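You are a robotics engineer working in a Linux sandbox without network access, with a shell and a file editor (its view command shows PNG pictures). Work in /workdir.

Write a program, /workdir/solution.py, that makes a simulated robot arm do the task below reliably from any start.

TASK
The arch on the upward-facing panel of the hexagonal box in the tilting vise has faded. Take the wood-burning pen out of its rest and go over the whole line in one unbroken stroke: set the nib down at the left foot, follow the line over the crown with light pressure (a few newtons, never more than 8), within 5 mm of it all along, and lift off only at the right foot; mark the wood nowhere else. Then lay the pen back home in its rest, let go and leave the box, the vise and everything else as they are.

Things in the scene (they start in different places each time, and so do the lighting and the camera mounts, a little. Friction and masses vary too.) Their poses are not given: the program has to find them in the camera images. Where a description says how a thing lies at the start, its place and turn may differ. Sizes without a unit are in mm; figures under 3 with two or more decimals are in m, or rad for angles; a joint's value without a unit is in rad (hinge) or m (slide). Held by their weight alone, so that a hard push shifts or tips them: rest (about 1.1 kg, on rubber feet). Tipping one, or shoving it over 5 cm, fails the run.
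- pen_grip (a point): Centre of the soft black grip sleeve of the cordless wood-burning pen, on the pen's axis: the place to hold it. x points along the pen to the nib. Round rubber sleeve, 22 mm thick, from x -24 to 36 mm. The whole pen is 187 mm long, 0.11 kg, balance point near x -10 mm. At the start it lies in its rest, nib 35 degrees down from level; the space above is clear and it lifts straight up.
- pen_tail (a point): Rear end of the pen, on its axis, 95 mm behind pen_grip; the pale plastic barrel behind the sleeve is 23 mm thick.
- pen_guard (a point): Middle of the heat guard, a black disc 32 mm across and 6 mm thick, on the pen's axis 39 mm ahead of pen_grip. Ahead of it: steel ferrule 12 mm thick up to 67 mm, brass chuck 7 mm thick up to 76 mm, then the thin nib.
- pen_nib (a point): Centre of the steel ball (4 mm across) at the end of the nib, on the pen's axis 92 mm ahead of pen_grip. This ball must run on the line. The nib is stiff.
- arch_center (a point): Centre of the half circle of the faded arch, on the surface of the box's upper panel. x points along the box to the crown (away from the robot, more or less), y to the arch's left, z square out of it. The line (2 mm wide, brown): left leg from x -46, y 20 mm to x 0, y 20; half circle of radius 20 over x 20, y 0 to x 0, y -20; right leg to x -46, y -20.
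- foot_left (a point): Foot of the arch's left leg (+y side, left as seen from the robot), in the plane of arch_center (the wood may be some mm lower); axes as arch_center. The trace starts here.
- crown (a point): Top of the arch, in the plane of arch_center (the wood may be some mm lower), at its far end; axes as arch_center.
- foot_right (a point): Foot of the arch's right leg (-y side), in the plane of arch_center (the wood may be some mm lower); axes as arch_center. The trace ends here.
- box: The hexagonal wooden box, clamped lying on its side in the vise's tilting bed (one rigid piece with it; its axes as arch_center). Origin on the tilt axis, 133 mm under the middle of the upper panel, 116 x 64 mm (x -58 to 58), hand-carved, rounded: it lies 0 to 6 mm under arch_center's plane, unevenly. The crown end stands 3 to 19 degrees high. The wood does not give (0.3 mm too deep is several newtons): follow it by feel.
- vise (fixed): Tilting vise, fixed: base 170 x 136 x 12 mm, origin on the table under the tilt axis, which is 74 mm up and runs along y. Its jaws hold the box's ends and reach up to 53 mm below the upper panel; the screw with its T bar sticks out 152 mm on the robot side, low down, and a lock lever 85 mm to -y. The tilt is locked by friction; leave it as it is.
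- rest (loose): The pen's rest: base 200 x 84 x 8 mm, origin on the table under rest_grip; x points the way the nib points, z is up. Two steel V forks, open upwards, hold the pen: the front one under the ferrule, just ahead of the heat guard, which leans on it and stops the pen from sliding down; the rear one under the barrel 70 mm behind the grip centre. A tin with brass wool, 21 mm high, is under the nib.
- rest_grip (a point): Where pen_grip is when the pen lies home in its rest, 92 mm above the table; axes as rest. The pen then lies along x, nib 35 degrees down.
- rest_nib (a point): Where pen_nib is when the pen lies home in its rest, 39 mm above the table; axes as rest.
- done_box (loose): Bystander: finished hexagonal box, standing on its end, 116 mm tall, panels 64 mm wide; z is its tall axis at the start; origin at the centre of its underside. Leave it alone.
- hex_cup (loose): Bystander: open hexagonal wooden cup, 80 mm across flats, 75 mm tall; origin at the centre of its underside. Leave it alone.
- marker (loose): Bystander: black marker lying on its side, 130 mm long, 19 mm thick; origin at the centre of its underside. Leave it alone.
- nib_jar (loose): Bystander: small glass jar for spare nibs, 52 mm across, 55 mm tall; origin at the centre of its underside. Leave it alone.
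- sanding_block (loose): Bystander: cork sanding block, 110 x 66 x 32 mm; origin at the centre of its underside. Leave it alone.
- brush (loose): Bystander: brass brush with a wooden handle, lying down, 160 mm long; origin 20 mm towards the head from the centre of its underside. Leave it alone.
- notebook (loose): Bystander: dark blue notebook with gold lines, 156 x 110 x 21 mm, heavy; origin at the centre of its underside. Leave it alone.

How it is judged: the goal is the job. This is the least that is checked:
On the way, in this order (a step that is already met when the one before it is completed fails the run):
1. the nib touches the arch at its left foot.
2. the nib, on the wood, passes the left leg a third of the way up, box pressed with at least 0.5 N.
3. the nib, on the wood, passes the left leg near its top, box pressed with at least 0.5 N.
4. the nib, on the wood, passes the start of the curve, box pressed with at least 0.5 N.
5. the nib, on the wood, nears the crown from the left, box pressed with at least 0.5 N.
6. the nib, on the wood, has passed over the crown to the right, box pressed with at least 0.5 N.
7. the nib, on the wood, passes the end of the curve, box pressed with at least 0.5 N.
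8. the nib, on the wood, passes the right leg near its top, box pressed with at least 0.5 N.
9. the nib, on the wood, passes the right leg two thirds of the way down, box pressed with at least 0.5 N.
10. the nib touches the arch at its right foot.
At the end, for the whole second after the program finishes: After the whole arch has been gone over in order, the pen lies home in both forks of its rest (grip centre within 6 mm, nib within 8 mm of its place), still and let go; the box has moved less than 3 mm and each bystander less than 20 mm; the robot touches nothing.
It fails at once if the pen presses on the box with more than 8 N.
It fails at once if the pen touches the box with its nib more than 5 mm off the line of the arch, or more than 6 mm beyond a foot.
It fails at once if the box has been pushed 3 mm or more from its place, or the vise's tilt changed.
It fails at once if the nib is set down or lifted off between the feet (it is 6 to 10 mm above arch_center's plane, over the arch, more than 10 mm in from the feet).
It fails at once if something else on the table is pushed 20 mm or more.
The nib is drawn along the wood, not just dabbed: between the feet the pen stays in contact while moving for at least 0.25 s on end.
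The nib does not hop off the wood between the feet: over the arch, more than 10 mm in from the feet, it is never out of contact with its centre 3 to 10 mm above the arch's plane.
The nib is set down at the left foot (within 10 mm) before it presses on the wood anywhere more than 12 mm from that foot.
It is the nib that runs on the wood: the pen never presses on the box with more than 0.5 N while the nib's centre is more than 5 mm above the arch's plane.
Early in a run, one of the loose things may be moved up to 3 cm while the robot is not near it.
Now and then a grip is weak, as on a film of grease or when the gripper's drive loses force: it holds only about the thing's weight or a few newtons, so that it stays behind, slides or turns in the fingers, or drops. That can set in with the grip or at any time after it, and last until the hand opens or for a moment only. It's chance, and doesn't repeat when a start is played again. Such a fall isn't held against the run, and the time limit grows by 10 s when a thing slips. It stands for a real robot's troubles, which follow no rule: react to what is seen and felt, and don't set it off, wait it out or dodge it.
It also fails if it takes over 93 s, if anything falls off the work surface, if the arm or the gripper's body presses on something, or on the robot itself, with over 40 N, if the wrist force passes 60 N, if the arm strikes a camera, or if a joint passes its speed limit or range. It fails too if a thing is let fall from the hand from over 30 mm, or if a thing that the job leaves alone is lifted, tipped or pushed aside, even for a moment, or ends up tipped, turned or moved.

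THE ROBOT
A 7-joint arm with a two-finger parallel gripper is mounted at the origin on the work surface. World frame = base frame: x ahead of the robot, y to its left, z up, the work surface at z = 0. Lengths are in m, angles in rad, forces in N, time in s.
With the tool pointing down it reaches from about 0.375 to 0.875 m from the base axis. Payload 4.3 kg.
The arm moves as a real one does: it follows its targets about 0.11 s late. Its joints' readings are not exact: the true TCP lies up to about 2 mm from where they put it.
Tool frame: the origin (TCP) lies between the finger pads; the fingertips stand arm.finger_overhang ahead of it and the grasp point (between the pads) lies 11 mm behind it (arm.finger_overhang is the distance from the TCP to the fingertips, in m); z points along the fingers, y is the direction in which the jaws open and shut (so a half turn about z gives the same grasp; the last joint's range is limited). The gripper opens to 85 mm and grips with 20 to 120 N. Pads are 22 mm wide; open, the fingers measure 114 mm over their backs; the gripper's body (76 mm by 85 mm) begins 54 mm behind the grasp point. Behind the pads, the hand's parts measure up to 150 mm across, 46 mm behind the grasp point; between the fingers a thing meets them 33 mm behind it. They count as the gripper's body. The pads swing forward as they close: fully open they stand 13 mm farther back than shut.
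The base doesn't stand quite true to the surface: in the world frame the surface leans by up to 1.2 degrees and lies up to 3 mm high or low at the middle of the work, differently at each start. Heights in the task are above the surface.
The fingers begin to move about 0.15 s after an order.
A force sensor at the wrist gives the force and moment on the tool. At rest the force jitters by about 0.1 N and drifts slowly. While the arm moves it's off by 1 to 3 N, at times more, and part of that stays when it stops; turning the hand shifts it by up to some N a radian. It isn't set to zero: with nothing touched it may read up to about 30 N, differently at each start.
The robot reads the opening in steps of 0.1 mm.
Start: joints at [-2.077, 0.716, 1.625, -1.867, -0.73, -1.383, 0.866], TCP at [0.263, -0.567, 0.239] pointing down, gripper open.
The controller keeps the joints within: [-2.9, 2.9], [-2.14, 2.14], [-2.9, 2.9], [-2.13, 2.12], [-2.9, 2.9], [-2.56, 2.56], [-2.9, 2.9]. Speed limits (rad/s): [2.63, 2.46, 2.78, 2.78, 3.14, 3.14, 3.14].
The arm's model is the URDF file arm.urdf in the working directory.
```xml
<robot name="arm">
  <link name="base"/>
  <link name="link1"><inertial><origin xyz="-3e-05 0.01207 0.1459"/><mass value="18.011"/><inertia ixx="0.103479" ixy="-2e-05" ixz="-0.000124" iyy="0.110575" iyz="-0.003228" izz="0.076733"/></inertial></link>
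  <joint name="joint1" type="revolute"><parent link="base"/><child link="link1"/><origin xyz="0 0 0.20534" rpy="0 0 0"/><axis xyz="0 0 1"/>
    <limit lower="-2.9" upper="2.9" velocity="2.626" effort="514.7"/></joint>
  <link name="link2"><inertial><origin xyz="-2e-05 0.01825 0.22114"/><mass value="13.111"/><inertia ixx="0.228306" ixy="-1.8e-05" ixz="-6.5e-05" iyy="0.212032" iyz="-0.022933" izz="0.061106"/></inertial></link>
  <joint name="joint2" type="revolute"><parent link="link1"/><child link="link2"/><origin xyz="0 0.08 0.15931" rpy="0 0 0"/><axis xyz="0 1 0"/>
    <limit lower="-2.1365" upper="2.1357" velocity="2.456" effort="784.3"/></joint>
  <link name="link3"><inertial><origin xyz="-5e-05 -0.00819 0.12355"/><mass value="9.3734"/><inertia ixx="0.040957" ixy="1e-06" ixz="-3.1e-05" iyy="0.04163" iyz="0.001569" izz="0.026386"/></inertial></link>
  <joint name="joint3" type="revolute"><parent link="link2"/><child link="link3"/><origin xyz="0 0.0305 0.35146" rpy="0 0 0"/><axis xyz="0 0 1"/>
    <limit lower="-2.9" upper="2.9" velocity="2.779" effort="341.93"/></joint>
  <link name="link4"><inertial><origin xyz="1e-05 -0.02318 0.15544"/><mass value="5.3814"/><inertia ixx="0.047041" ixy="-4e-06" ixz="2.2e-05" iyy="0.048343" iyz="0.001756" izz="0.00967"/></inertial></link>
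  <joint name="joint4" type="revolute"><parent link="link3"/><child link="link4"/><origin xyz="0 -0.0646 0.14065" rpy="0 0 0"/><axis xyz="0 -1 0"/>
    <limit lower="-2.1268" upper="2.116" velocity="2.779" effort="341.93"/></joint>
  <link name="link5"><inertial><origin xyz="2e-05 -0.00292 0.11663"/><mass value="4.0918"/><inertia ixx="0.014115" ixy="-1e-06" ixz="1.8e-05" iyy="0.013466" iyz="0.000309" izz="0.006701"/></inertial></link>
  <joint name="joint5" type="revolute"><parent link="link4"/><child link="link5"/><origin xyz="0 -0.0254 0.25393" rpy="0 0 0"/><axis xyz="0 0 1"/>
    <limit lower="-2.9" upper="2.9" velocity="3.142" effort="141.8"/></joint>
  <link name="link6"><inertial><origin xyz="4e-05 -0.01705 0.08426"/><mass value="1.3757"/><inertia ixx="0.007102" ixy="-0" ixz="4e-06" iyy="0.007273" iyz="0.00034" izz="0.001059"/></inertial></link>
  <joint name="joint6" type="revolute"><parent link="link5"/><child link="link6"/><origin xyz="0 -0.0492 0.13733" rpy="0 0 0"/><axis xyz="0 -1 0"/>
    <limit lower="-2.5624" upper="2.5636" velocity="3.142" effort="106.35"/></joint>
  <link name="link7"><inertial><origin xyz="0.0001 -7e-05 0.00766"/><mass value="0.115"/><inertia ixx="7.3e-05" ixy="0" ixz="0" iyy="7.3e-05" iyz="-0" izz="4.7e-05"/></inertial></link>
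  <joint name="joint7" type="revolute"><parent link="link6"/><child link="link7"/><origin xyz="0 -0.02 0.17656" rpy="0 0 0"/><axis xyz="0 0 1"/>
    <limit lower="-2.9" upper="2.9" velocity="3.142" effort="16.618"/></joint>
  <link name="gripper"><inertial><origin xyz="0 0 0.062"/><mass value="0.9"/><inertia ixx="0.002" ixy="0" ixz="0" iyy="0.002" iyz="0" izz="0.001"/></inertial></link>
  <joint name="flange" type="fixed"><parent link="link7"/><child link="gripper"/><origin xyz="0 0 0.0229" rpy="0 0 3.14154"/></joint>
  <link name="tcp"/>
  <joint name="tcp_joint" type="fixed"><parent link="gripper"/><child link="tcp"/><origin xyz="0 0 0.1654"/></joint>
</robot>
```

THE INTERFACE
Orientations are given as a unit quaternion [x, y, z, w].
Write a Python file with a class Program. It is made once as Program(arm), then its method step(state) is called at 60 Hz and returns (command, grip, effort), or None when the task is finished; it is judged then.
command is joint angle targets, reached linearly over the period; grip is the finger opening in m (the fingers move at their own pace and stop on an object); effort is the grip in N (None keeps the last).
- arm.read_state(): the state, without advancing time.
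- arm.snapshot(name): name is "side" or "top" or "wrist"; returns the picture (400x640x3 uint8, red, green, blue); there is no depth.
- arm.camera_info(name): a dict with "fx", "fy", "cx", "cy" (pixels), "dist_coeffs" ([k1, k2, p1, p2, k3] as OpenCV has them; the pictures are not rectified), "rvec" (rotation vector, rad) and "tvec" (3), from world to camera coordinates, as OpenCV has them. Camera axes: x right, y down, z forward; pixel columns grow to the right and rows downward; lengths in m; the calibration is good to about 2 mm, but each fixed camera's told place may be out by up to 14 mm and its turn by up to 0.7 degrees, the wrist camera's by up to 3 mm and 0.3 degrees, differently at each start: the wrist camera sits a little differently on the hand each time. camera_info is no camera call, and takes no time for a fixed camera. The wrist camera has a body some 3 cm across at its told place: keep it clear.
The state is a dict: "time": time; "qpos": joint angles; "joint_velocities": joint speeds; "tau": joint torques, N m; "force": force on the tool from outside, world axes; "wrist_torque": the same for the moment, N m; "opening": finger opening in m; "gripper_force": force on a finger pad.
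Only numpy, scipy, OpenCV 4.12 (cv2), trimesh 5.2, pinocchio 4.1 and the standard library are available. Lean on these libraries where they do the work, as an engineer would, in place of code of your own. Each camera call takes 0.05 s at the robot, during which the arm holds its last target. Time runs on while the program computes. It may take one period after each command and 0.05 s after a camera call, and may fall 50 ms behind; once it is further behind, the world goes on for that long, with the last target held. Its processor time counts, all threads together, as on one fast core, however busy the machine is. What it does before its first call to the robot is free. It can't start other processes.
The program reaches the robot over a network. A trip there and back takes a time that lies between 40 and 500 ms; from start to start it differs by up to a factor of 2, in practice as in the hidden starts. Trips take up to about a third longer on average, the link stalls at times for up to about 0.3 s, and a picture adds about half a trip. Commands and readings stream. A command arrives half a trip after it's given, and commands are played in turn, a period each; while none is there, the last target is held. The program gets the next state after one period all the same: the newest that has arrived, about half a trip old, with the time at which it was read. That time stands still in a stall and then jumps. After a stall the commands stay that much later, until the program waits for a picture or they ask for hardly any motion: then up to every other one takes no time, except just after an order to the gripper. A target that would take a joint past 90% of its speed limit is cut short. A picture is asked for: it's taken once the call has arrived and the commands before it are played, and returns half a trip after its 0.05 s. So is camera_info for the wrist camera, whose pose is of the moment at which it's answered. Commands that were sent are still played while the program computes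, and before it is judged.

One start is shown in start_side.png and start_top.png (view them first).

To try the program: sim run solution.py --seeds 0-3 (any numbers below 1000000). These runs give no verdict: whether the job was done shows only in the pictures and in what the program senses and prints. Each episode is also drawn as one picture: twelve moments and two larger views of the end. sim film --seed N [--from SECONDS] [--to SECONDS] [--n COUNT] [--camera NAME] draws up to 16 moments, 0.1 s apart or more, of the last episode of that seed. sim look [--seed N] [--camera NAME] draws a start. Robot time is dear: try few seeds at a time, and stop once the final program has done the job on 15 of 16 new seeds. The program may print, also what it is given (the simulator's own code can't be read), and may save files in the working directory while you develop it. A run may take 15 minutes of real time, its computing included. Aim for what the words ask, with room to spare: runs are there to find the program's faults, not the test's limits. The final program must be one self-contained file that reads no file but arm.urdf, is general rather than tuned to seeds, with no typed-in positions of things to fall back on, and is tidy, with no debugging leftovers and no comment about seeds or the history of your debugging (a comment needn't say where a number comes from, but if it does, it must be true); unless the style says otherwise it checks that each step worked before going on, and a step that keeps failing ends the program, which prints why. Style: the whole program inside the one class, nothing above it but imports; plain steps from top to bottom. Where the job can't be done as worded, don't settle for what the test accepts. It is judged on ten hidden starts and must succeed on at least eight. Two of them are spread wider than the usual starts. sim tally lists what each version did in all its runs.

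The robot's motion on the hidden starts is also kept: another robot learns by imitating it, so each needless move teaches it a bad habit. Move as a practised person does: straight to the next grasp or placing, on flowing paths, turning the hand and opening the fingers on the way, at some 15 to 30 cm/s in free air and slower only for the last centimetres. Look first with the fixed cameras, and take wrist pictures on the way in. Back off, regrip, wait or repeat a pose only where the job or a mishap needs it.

View /workdir/start_side.png

View /workdir/start_top.png

```bash
cd /workdir; ls -la; sim --help; sim run --help; sim look --help; sim film --help; nproc; python -V; cat arm.urdf | head -50
```

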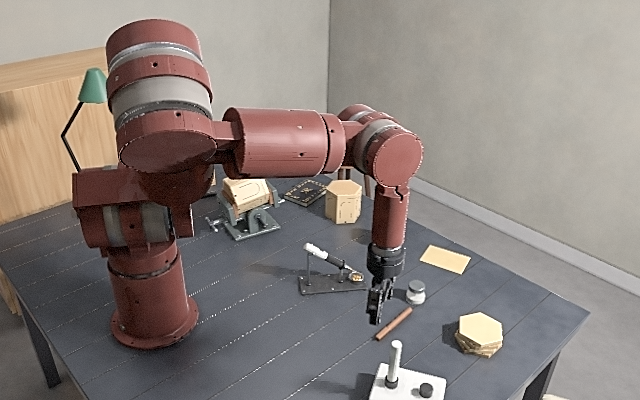

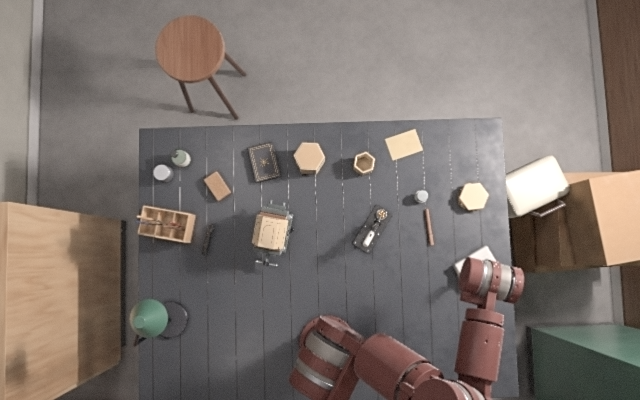

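```text
total 724
drwxr-xr-x  3 agent agent   4096 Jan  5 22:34 .
drwxr-xr-x 23 root  root    4096 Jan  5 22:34 ..
-rw-r--r--  1 agent agent   3497 Jan  1  1970 arm.urdf
drwxr-xr-x  2 agent agent   4096 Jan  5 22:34 pics
-rw-r--r--  1 agent agent 383014 Jan  1  1970 start_side.png
-rw-r--r--  1 agent agent 337292 Jan  1  1970 start_top.png
usage: sim [-h] {run,look,film,tally} ...

positional arguments:
  {run,look,film,tally}

options:
  -h, --help            show this help message and exit
usage: sim run [-h] [--seeds SEEDS] [--film] program

positional arguments:
  program

options:
  -h, --help     show this help message and exit
  --seeds SEEDS
  --film
usage: sim look [-h] [--seed SEED] [--camera CAMERA]

options:
  -h, --help       show this help message and exit
  --seed SEED
  --camera CAMERA
usage: sim film [-h] [--seed SEED] [--from START] [--to STOP] [--n N]
                [--camera CAMERA]

options:
  -h, --help       show this help message and exit
  --seed SEED
  --from START
  --to STOP
  --n N
  --camera CAMERA
4
Python 3.13.15
<robot name="arm">
  <link name="base"/>
  <link name="link1"><inertial><origin xyz="-3e-05 0.01207 0.1459"/><mass value="18.011"/><inertia ixx="0.103479" ixy="-2e-05" ixz="-0.000124" iyy="0.110575" iyz="-0.003228" izz="0.076733"/></inertial></link>
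  <joint name="joint1" type="revolute"><parent link="base"/><child link="link1"/><origin xyz="0 0 0.20534" rpy="0 0 0"/><axis xyz="0 0 1"/>
    <limit lower="-2.9" upper="2.9" velocity="2.626" effort="514.7"/></joint>
  <link name="link2"><inertial><origin xyz="-2e-05 0.01825 0.22114"/><mass value="13.111"/><inertia ixx="0.228306" ixy="-1.8e-05" ixz="-6.5e-05" iyy="0.212032" iyz="-0.022933" izz="0.061106"/></inertial></link>
  <joint name="joint2" type="revolute"><parent link="link1"/><child link="link2"/><origin xyz="0 0.08 0.15931" rpy="0 0 0"/><axis xyz="0 1 0"/>
    <limit lower="-2.1365" upper="2.1357" velocity="2.456" effort="784.3"/></joint>
  <link name="link3"><inertial><origin xyz="-5e-05 -0.00819 0.12355"/><mass value="9.3734"/><inertia ixx="0.040957" ixy="1e-06" ixz="-3.1e-05" iyy="0.04163" iyz="0.001569" izz="0.026386"/></inertial></link>
  <joint name="joint3" type="revolute"><parent link="link2"/><child link="link3"/><origin xyz="0 0.0305 0.35146" rpy="0 0 0"/><axis xyz="0 0 1"/>
    <limit lower="-2.9" upper="2.9" velocity="2.779" effort="341.93"/></joint>
  <link name="link4"><inertial><origin xyz="1e-05 -0.02318 0.15544"/><mass value="5.3814"/><inertia ixx="0.047041" ixy="-4e-06" ixz="2.2e-05" iyy="0.048343" iyz="0.001756" izz="0.00967"/></inertial></link>
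  <joint name="joint4" type="revolute"><parent link="link3"/><child link="link4"/><origin xyz="0 -0.0646 0.14065" rpy="0 0 0"/><axis xyz="0 -1 0"/>
    <limit lower="-2.1268" upper="2.116" velocity="2.779" effort="341.93"/></joint>
  <link name="link5"><inertial><origin xyz="2e-05 -0.00292 0.11663"/><mass value="4.0918"/><inertia ixx="0.014115" ixy="-1e-06" ixz="1.8e-05" iyy="0.013466" iyz="0.000309" izz="0.006701"/></inertial></link>
  <joint name="joint5" type="revolute"><parent link="link4"/><child link="link5"/><origin xyz="0 -0.0254 0.25393" rpy="0 0 0"/><axis xyz="0 0 1"/>
    <limit lower="-2.9" upper="2.9" velocity="3.142" effort="141.8"/></joint>
  <link name="link6"><inertial><origin xyz="4e-05 -0.01705 0.08426"/><mass value="1.3757"/><inertia ixx="0.007102" ixy="-0" ixz="4e-06" iyy="0.007273" iyz="0.00034" izz="0.001059"/></inertial></link>
  <joint name="joint6" type="revolute"><parent link="link5"/><child link="link6"/><origin xyz="0 -0.0492 0.13733" rpy="0 0 0"/><axis xyz="0 -1 0"/>
    <limit lower="-2.5624" upper="2.5636" velocity="3.142" effort="106.35"/></joint>
  <link name="link7"><inertial><origin xyz="0.0001 -7e-05 0.00766"/><mass value="0.115"/><inertia ixx="7.3e-05" ixy="0" ixz="0" iyy="7.3e-05" iyz="-0" izz="4.7e-05"/></inertial></link>
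  <joint name="joint7" type="revolute"><parent link="link6"/><child link="link7"/><origin xyz="0 -0.02 0.17656" rpy="0 0 0"/><axis xyz="0 0 1"/>
    <limit lower="-2.9" upper="2.9" velocity="3.142" effort="16.618"/></joint>
  <link name="gripper"><inertial><origin xyz="0 0 0.062"/><mass value="0.9"/><inertia ixx="0.002" ixy="0" ixz="0" iyy="0.002" iyz="0" izz="0.001"/></inertial></link>
  <joint name="flange" type="fixed"><parent link="link7"/><child link="gripper"/><origin xyz="0 0 0.0229" rpy="0 0 3.14154"/></joint>
  <link name="tcp"/>
  <joint name="tcp_joint" type="fixed"><parent link="gripper"/><child link="tcp"/><origin xyz="0 0 0.1654"/></joint>
</robot>
```

```bash
cd /workdir; ls pics; for s in 0 1 2 3 4 5; do sim look --seed $s --camera top; done; sim look --seed 0 --camera wrist; sim look --seed 0; ls pics; which gcc; python -c "import matplotlib; print(matplotlib.__version__)"; pip list 2>/dev/null
```

```text
picture: /workdir/pics/look_1.png
picture: /workdir/pics/look_2.png
picture: /workdir/pics/look_3.png
picture: /workdir/pics/look_4.png
picture: /workdir/pics/look_5.png
picture: /workdir/pics/look_6.png
picture: /workdir/pics/look_7.png
picture: /workdir/pics/look_8.png
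look_1.png
look_2.png
look_3.png
look_4.png
look_5.png
look_6.png
look_7.png
look_8.png
which: no gcc in (/usr/local/sbin:/usr/local/bin:/usr/sbin:/usr/bin:/sbin:/bin)
Traceback (most recent call last):
  File "<string>", line 1, in <module>
    import matplotlib; print(matplotlib.__version__)
    ^^^^^^^^^^^^^^^^^
ModuleNotFoundError: No module named 'matplotlib'
```

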